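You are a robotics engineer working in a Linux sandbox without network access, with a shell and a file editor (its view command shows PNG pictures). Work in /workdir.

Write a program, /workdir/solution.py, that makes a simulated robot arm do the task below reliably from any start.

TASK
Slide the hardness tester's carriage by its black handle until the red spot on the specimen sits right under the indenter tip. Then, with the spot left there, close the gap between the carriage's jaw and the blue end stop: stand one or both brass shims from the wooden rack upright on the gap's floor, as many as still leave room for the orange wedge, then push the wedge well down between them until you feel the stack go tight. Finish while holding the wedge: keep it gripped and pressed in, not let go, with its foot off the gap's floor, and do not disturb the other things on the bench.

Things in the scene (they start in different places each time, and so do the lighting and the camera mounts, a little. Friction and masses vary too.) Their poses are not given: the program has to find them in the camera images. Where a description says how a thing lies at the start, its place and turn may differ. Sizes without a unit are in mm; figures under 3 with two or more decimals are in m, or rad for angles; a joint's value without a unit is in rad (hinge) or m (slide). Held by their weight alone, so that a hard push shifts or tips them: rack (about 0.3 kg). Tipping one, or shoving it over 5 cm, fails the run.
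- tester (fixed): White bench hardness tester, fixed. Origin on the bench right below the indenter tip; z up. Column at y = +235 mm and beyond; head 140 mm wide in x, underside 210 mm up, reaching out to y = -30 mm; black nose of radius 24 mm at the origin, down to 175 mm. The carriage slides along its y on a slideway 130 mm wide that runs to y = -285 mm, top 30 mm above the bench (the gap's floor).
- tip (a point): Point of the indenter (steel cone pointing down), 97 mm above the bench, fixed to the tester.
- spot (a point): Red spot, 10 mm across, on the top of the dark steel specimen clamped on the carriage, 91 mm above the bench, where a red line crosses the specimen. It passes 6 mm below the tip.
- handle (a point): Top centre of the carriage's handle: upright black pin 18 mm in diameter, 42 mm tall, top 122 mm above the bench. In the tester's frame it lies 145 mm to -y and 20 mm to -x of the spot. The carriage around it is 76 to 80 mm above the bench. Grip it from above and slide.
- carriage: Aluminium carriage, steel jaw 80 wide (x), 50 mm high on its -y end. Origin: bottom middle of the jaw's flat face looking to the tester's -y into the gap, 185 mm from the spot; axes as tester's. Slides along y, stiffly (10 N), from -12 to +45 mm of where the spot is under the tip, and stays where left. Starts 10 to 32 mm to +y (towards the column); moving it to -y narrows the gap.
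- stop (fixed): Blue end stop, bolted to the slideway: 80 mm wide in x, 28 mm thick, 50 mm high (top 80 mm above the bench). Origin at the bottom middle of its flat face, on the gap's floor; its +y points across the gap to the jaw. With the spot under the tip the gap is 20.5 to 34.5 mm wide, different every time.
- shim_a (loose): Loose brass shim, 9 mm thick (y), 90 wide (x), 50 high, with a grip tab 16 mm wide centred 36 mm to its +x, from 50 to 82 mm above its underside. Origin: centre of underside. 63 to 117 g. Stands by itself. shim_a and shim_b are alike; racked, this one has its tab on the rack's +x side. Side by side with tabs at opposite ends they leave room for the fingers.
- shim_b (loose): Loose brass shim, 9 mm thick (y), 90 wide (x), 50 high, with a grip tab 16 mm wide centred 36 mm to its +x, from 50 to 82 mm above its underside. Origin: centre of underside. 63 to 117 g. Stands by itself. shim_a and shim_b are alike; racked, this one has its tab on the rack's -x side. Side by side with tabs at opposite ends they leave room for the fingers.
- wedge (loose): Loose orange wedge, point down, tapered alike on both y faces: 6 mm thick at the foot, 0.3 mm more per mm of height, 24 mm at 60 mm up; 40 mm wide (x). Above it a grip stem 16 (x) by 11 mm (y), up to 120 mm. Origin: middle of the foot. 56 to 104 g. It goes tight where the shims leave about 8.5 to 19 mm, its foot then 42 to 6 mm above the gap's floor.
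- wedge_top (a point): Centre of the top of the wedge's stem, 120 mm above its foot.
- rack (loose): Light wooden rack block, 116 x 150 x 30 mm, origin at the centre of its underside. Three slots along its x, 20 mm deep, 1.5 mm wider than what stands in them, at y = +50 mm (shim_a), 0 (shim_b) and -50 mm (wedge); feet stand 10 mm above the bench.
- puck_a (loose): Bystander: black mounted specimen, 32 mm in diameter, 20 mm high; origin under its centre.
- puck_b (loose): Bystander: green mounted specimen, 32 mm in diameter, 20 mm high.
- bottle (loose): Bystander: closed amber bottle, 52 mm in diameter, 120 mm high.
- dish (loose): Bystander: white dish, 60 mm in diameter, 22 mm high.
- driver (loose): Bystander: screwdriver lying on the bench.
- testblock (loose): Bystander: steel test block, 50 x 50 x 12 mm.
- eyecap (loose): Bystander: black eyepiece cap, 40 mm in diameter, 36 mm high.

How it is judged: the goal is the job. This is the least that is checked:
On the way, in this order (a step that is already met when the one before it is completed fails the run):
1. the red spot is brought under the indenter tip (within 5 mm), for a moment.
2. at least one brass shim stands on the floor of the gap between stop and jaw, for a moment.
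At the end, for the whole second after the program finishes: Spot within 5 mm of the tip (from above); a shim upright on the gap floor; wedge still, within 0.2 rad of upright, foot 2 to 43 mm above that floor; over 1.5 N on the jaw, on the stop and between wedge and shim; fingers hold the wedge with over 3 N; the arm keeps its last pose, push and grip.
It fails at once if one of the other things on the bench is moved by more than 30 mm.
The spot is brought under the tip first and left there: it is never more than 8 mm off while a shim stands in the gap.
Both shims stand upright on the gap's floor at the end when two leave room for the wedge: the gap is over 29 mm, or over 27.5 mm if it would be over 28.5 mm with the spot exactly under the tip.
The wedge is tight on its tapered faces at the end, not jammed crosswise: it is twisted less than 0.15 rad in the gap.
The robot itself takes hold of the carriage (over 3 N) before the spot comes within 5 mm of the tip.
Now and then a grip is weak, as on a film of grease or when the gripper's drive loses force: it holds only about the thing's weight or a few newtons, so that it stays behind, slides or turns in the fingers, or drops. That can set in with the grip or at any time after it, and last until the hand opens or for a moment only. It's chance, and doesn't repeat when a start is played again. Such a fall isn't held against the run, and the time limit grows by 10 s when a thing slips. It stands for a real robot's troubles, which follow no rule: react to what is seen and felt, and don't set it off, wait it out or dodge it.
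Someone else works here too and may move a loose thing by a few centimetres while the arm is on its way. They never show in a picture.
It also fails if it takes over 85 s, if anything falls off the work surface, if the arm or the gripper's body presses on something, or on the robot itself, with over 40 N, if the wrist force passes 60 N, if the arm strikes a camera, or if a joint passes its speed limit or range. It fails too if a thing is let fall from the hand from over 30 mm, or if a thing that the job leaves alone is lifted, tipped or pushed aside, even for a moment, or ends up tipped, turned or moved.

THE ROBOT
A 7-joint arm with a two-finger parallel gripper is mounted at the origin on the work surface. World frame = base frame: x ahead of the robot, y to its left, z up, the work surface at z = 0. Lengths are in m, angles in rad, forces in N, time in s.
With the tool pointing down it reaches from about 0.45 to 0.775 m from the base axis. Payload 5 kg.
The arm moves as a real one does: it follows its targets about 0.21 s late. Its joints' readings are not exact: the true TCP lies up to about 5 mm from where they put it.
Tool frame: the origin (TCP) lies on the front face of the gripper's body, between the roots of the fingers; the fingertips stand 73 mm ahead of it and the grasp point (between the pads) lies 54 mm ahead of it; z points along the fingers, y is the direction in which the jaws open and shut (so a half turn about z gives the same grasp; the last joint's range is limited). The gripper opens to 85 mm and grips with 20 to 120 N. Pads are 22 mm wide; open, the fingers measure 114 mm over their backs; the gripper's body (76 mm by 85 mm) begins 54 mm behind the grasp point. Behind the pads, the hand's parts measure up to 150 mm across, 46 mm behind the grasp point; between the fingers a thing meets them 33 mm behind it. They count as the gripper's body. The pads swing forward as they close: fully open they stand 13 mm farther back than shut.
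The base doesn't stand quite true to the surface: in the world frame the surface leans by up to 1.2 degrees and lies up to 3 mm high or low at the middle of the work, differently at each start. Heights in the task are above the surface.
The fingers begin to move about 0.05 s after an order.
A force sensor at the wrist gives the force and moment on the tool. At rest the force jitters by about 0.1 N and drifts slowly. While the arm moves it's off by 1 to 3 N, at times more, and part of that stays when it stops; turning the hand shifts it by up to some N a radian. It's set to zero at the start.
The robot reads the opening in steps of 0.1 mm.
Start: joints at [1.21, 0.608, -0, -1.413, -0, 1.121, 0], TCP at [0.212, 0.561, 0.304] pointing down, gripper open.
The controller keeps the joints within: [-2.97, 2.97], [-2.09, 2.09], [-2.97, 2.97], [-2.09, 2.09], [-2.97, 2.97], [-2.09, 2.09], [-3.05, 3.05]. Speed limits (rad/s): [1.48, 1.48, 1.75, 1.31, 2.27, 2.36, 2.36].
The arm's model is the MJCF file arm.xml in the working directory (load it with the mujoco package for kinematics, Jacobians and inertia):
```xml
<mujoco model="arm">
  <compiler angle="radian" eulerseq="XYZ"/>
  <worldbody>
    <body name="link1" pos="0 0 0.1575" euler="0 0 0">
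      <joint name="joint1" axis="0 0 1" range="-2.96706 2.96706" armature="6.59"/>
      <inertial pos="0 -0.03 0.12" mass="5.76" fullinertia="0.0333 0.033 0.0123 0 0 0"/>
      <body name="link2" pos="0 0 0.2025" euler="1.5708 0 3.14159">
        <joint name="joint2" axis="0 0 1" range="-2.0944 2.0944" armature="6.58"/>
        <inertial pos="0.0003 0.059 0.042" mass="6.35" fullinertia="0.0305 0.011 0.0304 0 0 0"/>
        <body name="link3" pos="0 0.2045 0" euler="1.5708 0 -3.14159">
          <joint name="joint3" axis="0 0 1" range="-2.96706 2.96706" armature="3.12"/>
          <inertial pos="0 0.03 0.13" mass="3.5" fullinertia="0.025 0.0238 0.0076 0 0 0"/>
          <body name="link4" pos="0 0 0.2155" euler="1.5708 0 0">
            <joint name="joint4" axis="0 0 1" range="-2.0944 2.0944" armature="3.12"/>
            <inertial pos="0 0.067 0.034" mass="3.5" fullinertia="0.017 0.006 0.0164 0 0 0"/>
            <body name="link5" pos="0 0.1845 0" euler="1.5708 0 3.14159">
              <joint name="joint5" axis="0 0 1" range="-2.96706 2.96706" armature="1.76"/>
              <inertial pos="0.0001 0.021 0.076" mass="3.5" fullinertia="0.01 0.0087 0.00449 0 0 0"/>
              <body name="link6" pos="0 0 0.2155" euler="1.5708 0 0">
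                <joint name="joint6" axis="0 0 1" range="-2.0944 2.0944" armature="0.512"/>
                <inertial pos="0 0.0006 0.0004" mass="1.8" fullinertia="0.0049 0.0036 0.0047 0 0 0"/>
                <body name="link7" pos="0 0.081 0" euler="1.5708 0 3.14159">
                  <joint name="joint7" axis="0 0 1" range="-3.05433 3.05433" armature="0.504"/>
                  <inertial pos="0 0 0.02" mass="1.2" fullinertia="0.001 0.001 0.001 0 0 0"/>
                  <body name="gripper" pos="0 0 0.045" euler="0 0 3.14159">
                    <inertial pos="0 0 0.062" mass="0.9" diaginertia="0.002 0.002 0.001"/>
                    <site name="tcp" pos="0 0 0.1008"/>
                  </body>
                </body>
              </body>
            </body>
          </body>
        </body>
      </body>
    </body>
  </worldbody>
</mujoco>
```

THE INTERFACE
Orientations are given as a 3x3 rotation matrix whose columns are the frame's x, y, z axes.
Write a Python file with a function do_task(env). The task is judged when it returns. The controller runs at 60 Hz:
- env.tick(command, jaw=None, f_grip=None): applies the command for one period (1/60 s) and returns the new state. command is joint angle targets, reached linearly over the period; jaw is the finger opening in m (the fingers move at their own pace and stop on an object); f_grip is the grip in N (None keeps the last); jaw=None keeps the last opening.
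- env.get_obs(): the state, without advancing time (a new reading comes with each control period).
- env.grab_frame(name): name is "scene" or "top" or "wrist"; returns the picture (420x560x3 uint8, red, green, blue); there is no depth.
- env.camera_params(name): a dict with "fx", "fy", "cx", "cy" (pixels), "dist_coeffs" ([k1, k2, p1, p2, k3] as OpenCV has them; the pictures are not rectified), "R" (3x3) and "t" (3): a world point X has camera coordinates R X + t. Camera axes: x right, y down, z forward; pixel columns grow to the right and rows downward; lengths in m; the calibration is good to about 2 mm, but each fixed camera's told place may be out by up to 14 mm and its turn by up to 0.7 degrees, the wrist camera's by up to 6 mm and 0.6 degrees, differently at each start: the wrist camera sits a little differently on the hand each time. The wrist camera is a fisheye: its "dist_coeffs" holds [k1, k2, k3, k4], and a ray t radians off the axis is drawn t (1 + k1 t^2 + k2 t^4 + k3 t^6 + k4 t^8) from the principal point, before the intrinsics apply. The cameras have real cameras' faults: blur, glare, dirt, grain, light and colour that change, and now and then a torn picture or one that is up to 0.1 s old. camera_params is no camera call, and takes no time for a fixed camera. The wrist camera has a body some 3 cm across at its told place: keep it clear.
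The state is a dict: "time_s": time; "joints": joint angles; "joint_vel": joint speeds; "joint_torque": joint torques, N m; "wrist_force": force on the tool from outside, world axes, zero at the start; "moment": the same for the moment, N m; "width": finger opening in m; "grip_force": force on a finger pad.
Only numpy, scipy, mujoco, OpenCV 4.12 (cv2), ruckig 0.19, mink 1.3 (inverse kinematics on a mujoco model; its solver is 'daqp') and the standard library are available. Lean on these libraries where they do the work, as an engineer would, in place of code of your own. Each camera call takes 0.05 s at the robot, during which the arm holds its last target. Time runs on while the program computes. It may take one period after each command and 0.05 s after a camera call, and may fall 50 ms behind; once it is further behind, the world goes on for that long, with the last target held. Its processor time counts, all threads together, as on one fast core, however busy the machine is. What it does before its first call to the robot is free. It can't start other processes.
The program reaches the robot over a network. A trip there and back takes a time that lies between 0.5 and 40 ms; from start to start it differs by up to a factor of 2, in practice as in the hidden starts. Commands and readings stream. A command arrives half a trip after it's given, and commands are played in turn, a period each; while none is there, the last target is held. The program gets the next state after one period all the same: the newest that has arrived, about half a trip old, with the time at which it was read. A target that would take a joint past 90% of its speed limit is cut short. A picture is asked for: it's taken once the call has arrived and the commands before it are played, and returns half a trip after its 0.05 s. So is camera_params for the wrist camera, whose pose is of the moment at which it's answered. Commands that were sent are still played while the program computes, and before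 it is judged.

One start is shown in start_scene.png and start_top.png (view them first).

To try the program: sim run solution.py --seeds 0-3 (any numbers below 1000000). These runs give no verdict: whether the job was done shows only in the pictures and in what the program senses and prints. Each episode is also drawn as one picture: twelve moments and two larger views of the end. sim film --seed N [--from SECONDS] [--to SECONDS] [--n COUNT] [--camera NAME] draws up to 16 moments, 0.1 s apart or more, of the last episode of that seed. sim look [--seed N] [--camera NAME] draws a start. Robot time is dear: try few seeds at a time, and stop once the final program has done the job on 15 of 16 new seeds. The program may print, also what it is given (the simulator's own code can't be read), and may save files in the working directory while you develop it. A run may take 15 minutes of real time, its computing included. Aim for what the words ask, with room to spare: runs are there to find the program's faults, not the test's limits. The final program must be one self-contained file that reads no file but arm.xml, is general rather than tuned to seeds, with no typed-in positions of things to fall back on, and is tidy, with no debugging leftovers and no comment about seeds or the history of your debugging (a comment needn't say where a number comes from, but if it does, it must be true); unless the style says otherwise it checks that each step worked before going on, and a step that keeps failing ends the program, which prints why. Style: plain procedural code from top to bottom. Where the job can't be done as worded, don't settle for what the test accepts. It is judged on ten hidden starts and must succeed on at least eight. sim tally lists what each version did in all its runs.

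View /workdir/start_scene.png

View /workdir/start_top.png

```bash
cd /workdir; ls -la; sim --help; sim run --help; sim look --help; sim film --help; nproc; python -V; python -c "import matplotlib; print(matplotlib.__version__)"
```

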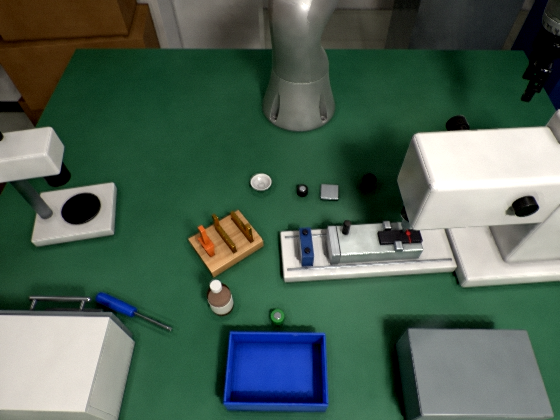

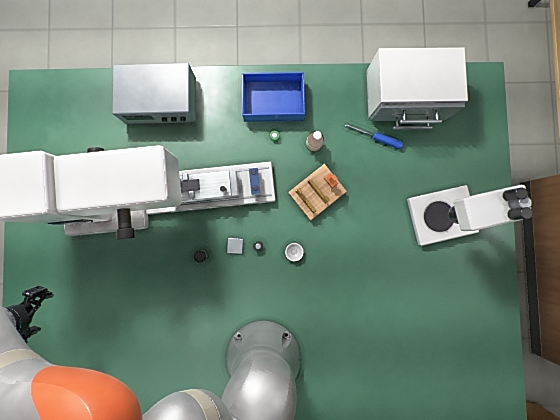

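```text
total 632
drwxr-xr-x  3 agent agent   4096 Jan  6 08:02 .
drwxr-xr-x 23 root  root    4096 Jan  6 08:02 ..
-rw-r--r--  1 agent agent   2247 Jan  1  1970 arm.xml
drwxr-xr-x  2 agent agent   4096 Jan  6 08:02 pics
-rw-r--r--  1 agent agent 327703 Jan  1  1970 start_scene.png
-rw-r--r--  1 agent agent 295042 Jan  1  1970 start_top.png
usage: sim [-h] {run,look,film,tally} ...

positional arguments:
  {run,look,film,tally}

options:
  -h, --help            show this help message and exit
usage: sim run [-h] [--seeds SEEDS] [--film] program

positional arguments:
  program

options:
  -h, --help     show this help message and exit
  --seeds SEEDS
  --film
usage: sim look [-h] [--seed SEED] [--camera CAMERA]

options:
  -h, --help       show this help message and exit
  --seed SEED
  --camera CAMERA
usage: sim film [-h] [--seed SEED] [--from START] [--to STOP] [--n N]
                [--camera CAMERA]

options:
  -h, --help       show this help message and exit
  --seed SEED
  --from START
  --to STOP
  --n N
  --camera CAMERA
4
Python 3.13.15
Traceback (most recent call last):
  File "<string>", line 1, in <module>
    import matplotlib; print(matplotlib.__version__)
    ^^^^^^^^^^^^^^^^^
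ModuleNotFoundError: No module named 'matplotlib'
```

```bash
cd /workdir; for s in 0 1 2 3 4 5; do for c in scene top wrist; do sim look --seed $s --camera $c; done; done; ls pics; cat arm.xml | head -5
```

```text
picture: /workdir/pics/look_1.png
picture: /workdir/pics/look_2.png
picture: /workdir/pics/look_3.png
picture: /workdir/pics/look_4.png
picture: /workdir/pics/look_5.png
picture: /workdir/pics/look_6.png
picture: /workdir/pics/look_7.png
picture: /workdir/pics/look_8.png
picture: /workdir/pics/look_9.png
picture: /workdir/pics/look_10.png
picture: /workdir/pics/look_11.png
picture: /workdir/pics/look_12.png
picture: /workdir/pics/look_13.png
picture: /workdir/pics/look_14.png
picture: /workdir/pics/look_15.png
picture: /workdir/pics/look_16.png
picture: /workdir/pics/look_17.png
picture: /workdir/pics/look_18.png
look_1.png
look_10.png
look_11.png
look_12.png
look_13.png
look_14.png
look_15.png
look_16.png
look_17.png
look_18.png
look_2.png
look_3.png
look_4.png
look_5.png
look_6.png
look_7.png
look_8.png
look_9.png
<mujoco model="arm">
  <compiler angle="radian" eulerseq="XYZ"/>
  <worldbody>
    <body name="link1" pos="0 0 0.1575" euler="0 0 0">
      <joint name="joint1" axis="0 0 1" range="-2.96706 2.96706" armature="6.59"/>
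```

```bash
cd /workdir; python -c "
import cv2,numpy as np
I=[cv2.imread(f'pics/look_{i}.png') for i in range(1,19)]
print([i.shape for i in I])
for k in range(2):
  cv2.imwrite(f'm{k}.png',np.vstack([np.hstack(I[9*k+3*r:9*k+3*r+3]) for r in range(3)]))
"
```

View /workdir/m0.png

View /workdir/m1.png

```text
[(420, 560, 3), (420, 560, 3), (420, 560, 3), (420, 560, 3), (420, 560, 3), (420, 560, 3), (420, 560, 3), (420, 560, 3), (420, 560, 3), (420, 560, 3), (420, 560, 3), (420, 560, 3), (420, 560, 3), (420, 560, 3), (420, 560, 3), (420, 560, 3), (420, 560, 3), (420, 560, 3)]
```

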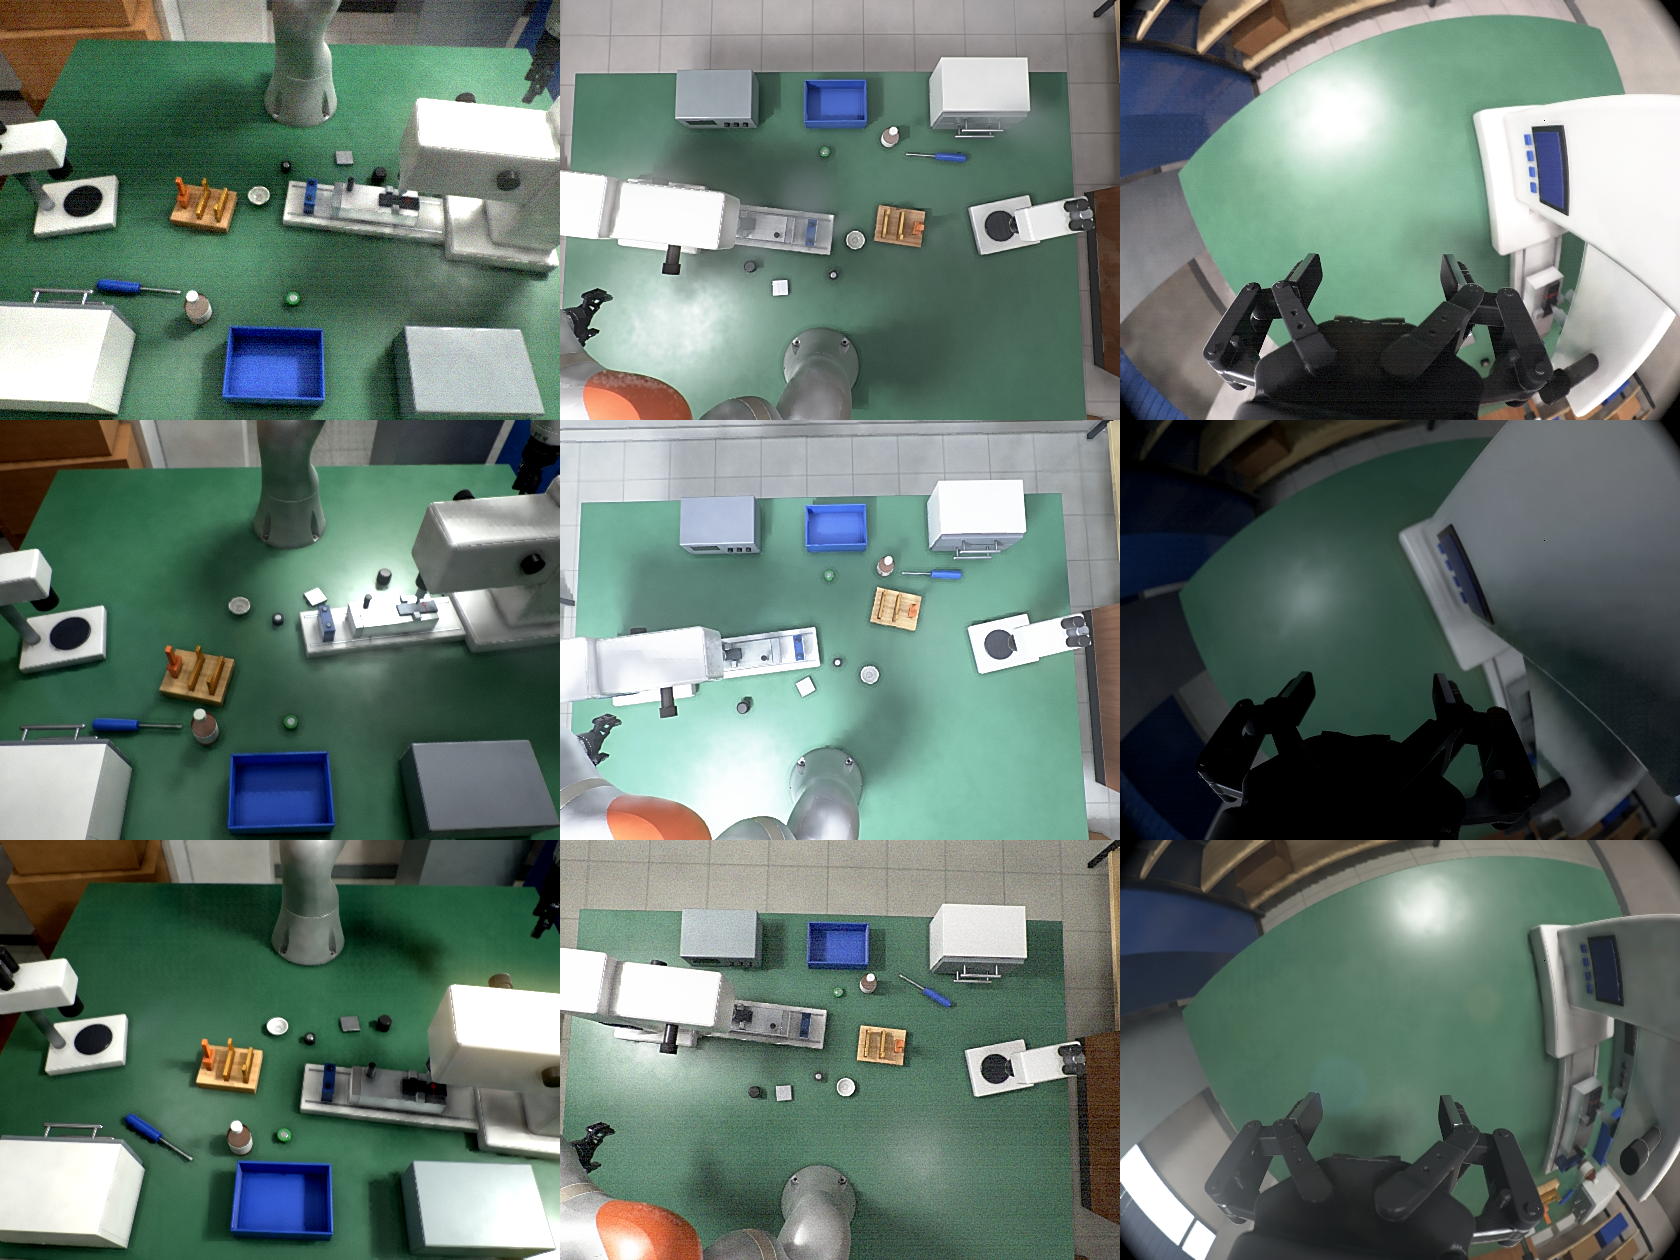

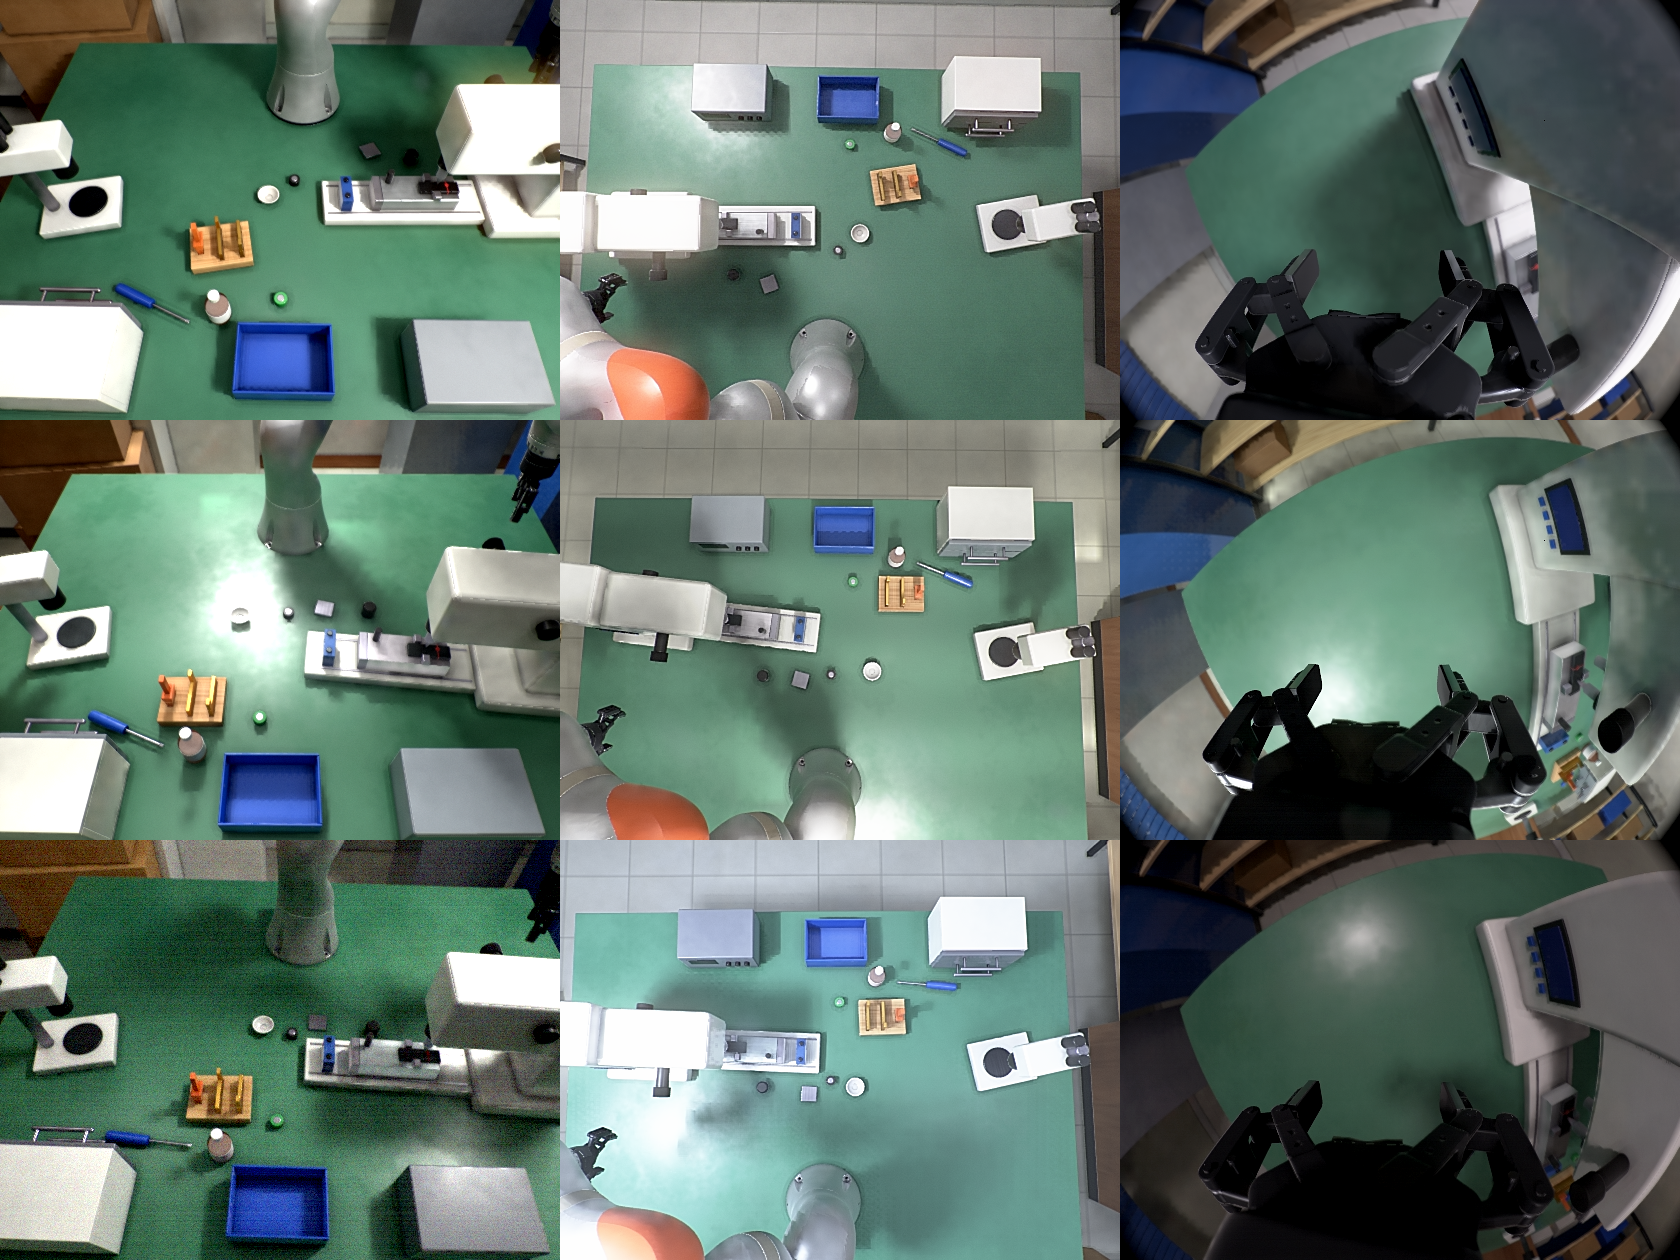

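```bash
cd /workdir; mkdir -p dev data; cat > dev/p0.py <<'E'
import numpy as np, mujoco, pickle, time, os
def do_task(env):
    np.set_printoptions(precision=4,suppress=True)
    m=mujoco.MjModel.from_xml_path('arm.xml'); d=mujoco.MjData(m)
    o=env.get_obs(); print(o)
    d.qpos[:]=o['joints']; mujoco.mj_kinematics(m,d)
    p=d.site_xpos[0].copy(); R=d.site_xmat[0].reshape(3,3).copy(); print(p,R)
    out={}
    for n in ('scene','top','wrist'):
        c=env.camera_params(n); print(n,c); Rc=np.array(c['R']); C=-Rc.T@np.array(c['t']); print('pos',C)
        if n=='wrist': print('in tool',R.T@(C-p),R.T@Rc.T)
        out[n]=(c,[env.grab_frame(n) for _ in range(3)]); print(env.get_obs()['time_s'])
    pickle.dump(out,open('data/p0_%d.pkl'%int(time.time()*1000),'wb'))
    print(os.getcwd(), [a for a in dir(env) if not a.startswith('_')])
E
time sim run dev/p0.py --seeds 0; ls data pics
```

```text
seed 0: ran (2.11 s)
  peaks (forces smoothed over 0.04 s; joint_speed as a share of its limit): {'wrist_N': 0.04, 'joint_speed': 0.0}
  printed:
    {'time_s': 0.0, 'joints': array([ 1.21  ,  0.6078,  0.    , -1.4132, -0.    ,  1.1206,  0.    ]), 'joint_vel': array([-0.0032, -0.0015, -0.0029, -0.0002,  0.0017,  0.0055,  0.0006]), 'joint_torque': array([ -0.274 , -58.4937,  -0.6074,  23.8328,  -0.6489,   0.0109,
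             0.0079]), 'wrist_force': array([0., 0., 0.]), 'moment': array([-0.0015, -0.0009, -0.0022]), 'grip_force': 0.0, 'width': 0.08541}
    [0.2118 0.5614 0.3039] [[ 0.353   0.9356 -0.    ]
     [ 0.9356 -0.353  -0.    ]
     [-0.     -0.     -1.    ]]
    scene {'fx': 403.42750000000007, 'fy': 403.2991666666667, 'cx': 281.775, 'cy': 209.22583333333333, 'dist_coeffs': array([ 0.0076, -0.0499, -0.0001, -0.0005,  0.0331]), 'R': array([[-0.0257,  0.9994,  0.0218],
           [ 0.8304,  0.0334, -0.5562],
           [-0.5566,  0.0038, -0.8308]]), 't': array([ 0.0565, -0.3444,  1.3551])}
    pos [ 1.0417 -0.0501  0.933 ]
    0.2417
    top {'fx': 379.93375, 'fy': 379.435, 'cx': 279.43, 'cy': 208.17, 'dist_coeffs': array([-0.0513,  0.063 , -0.0003,  0.0013, -0.0217]), 'R': array([[-0.013 , -0.9999, -0.0097],
           [-0.9968,  0.0138, -0.0785],
           [ 0.0787,  0.0086, -0.9969]]), 't': array([-0.0545,  0.5148,  1.2216])}
    pos [ 0.4164 -0.072   1.2577]
    0.5
    wrist {'fx': 216.153, 'fy': 216.237, 'cx': 279.101, 'cy': 211.187, 'dist_coeffs': array([-0.0224,  0.0043, -0.0032,  0.0003]), 'R': array([[ 0.9361, -0.3519, -0.0014],
           [-0.3354, -0.8935,  0.2987],
           [-0.1063, -0.2792, -0.9543]]), 't': array([-0.0163,  0.5334,  0.5577])}
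    pos [0.2534 0.6265 0.3728]
    in tool [ 0.0756  0.0159 -0.0689] [[ 0.0012 -0.9543 -0.2987]
     [ 1.      0.0016 -0.0009]
     [ 0.0014 -0.2987  0.9543]]
    0.7917
    /workdir ['Unreachable', 'camera_params', 'get_obs', 'grab_frame', 'tick']
1 run
data:
p0_1799222654066.pkl

pics:
look_1.png
look_10.png
look_11.png
look_12.png
look_13.png
look_14.png
look_15.png
look_16.png
look_17.png
look_18.png
look_2.png
look_3.png
look_4.png
look_5.png
look_6.png
look_7.png
look_8.png
look_9.png

real	0m8.494s
user	0m0.047s
sys	0m0.010s
```

```bash
cd /workdir; python -c "
import cv2,numpy as np,pickle,glob
o=pickle.load(open(glob.glob('data/p0*')[0],'rb'))
a=np.mean(o['scene'][1],0).astype('uint8')[60:280,270:560,::-1]; b=np.mean(o['top'][1],0).astype('uint8')[110:330,0:290,::-1]
cv2.imwrite('m0.png',cv2.resize(np.vstack([a,b]),None,fx=4,fy=4,interpolation=cv2.INTER_CUBIC))
"
```

View /workdir/m0.png

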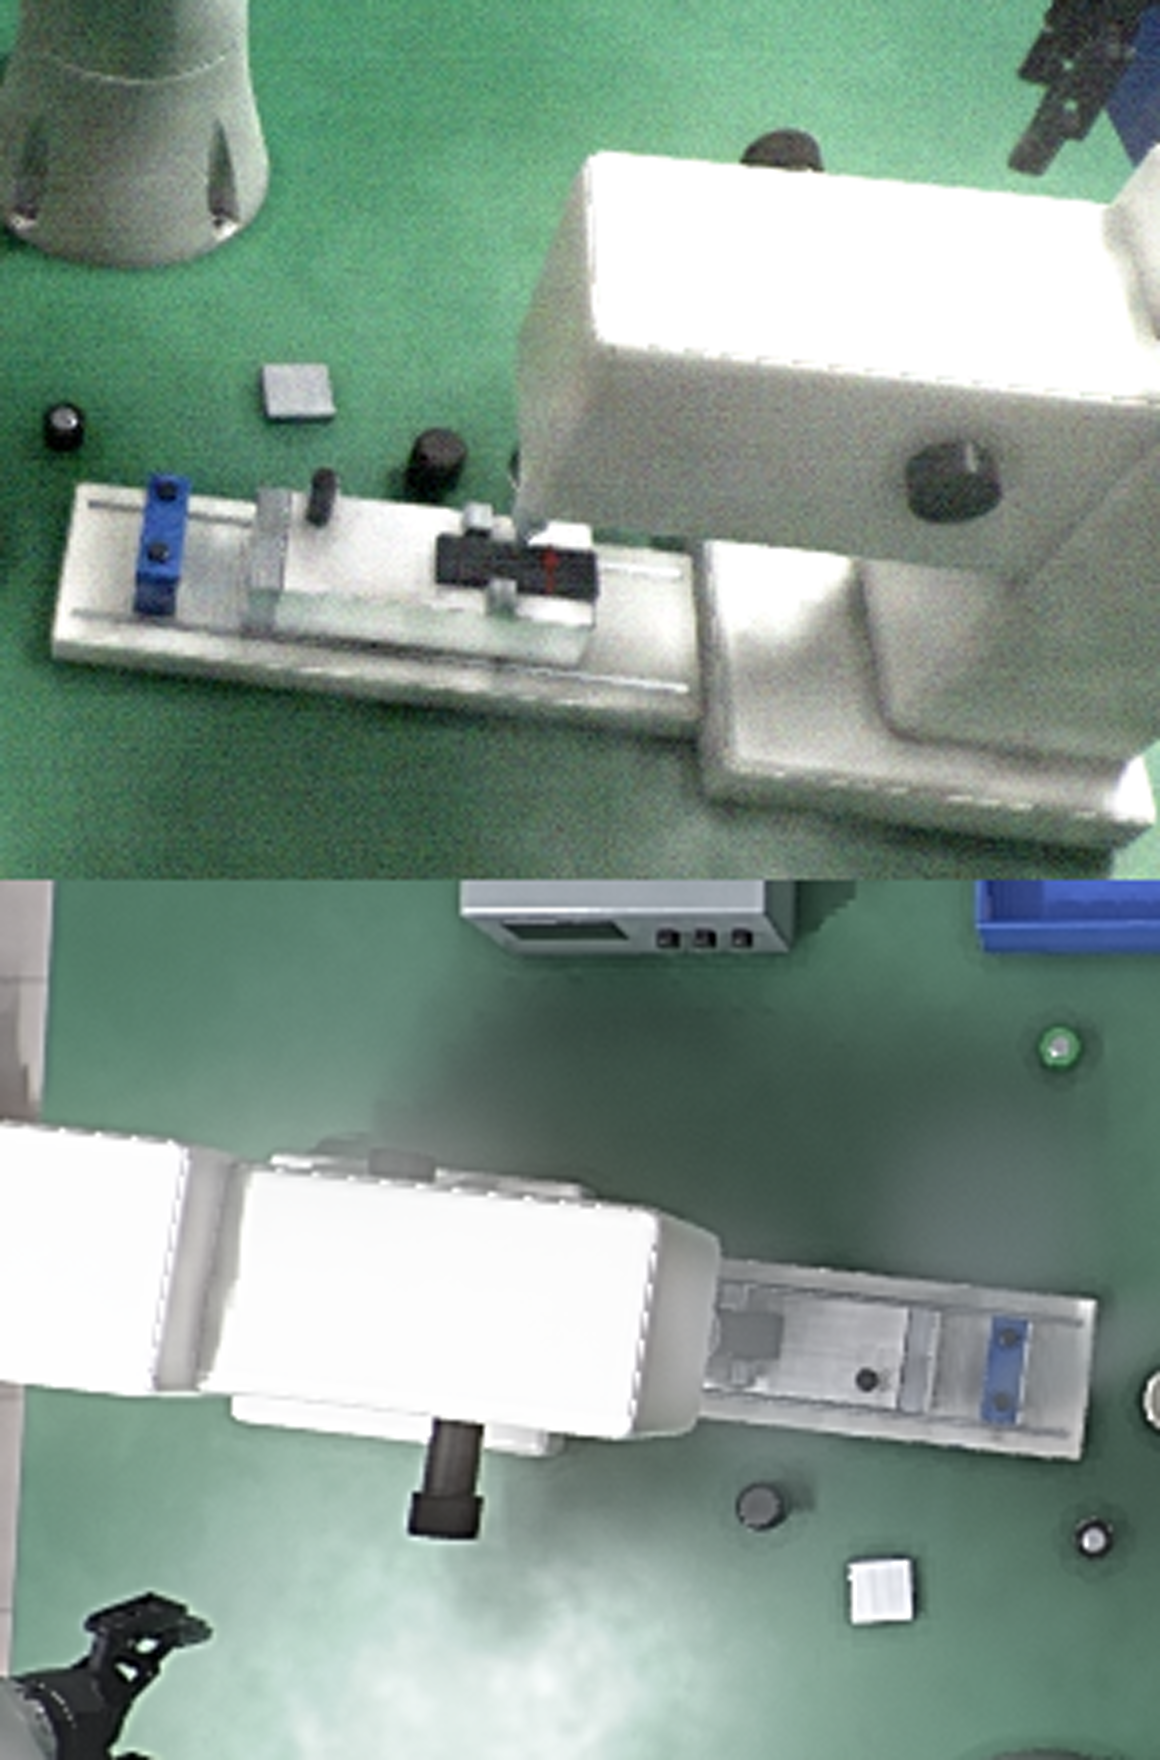

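```bash
cd /workdir; cat > dev/tri.py <<'E'
import cv2,numpy as np,pickle,glob
o=pickle.load(open(glob.glob('data/p0*')[0],'rb'))
def ray(n,u,v):
    c=o[n][0];K=np.array([[c['fx'],0,c['cx']],[0,c['fy'],c['cy']],[0,0,1]])
    x=cv2.undistortPoints(np.array([[[u,v]]],float),K,c['dist_coeffs'])[0,0]
    d=c['R'].T@np.r_[x,1];return -c['R'].T@c['t'],d/np.linalg.norm(d)
def tri(a,b):
    r=[ray('scene',270+a[0]/4,60+a[1]/4),ray('top',b[0]/4,110+(b[1]-880)/4)]
    A=sum(np.eye(3)-np.outer(d,d) for _,d in r);B=sum((np.eye(3)-np.outer(d,d))@c for c,d in r)
    return np.linalg.solve(A,B).round(3)
print('head top',tri((592,155),(635,1435)),tri((592,342),(655,1210)),tri((1110,205),(205,1390)))
print('col',tri((1155,150),(155,1388)))
print('eyep',tri((785,135),(445,1525)))
print('slide',tri((80,485),(1080,1458)),tri((53,635),(1096,1300)))
print('handle',tri((324,478),(867,1380)))
E
python dev/tri.py
```

```text
head top [0.395 0.218 0.385] [0.525 0.202 0.388] [0.424 0.469 0.391]
col [0.425 0.473 0.427]
eyep [0.343 0.34  0.359]
slide [ 0.365 -0.028  0.062] [ 0.489 -0.043  0.065]
handle [0.428 0.12  0.157]
```

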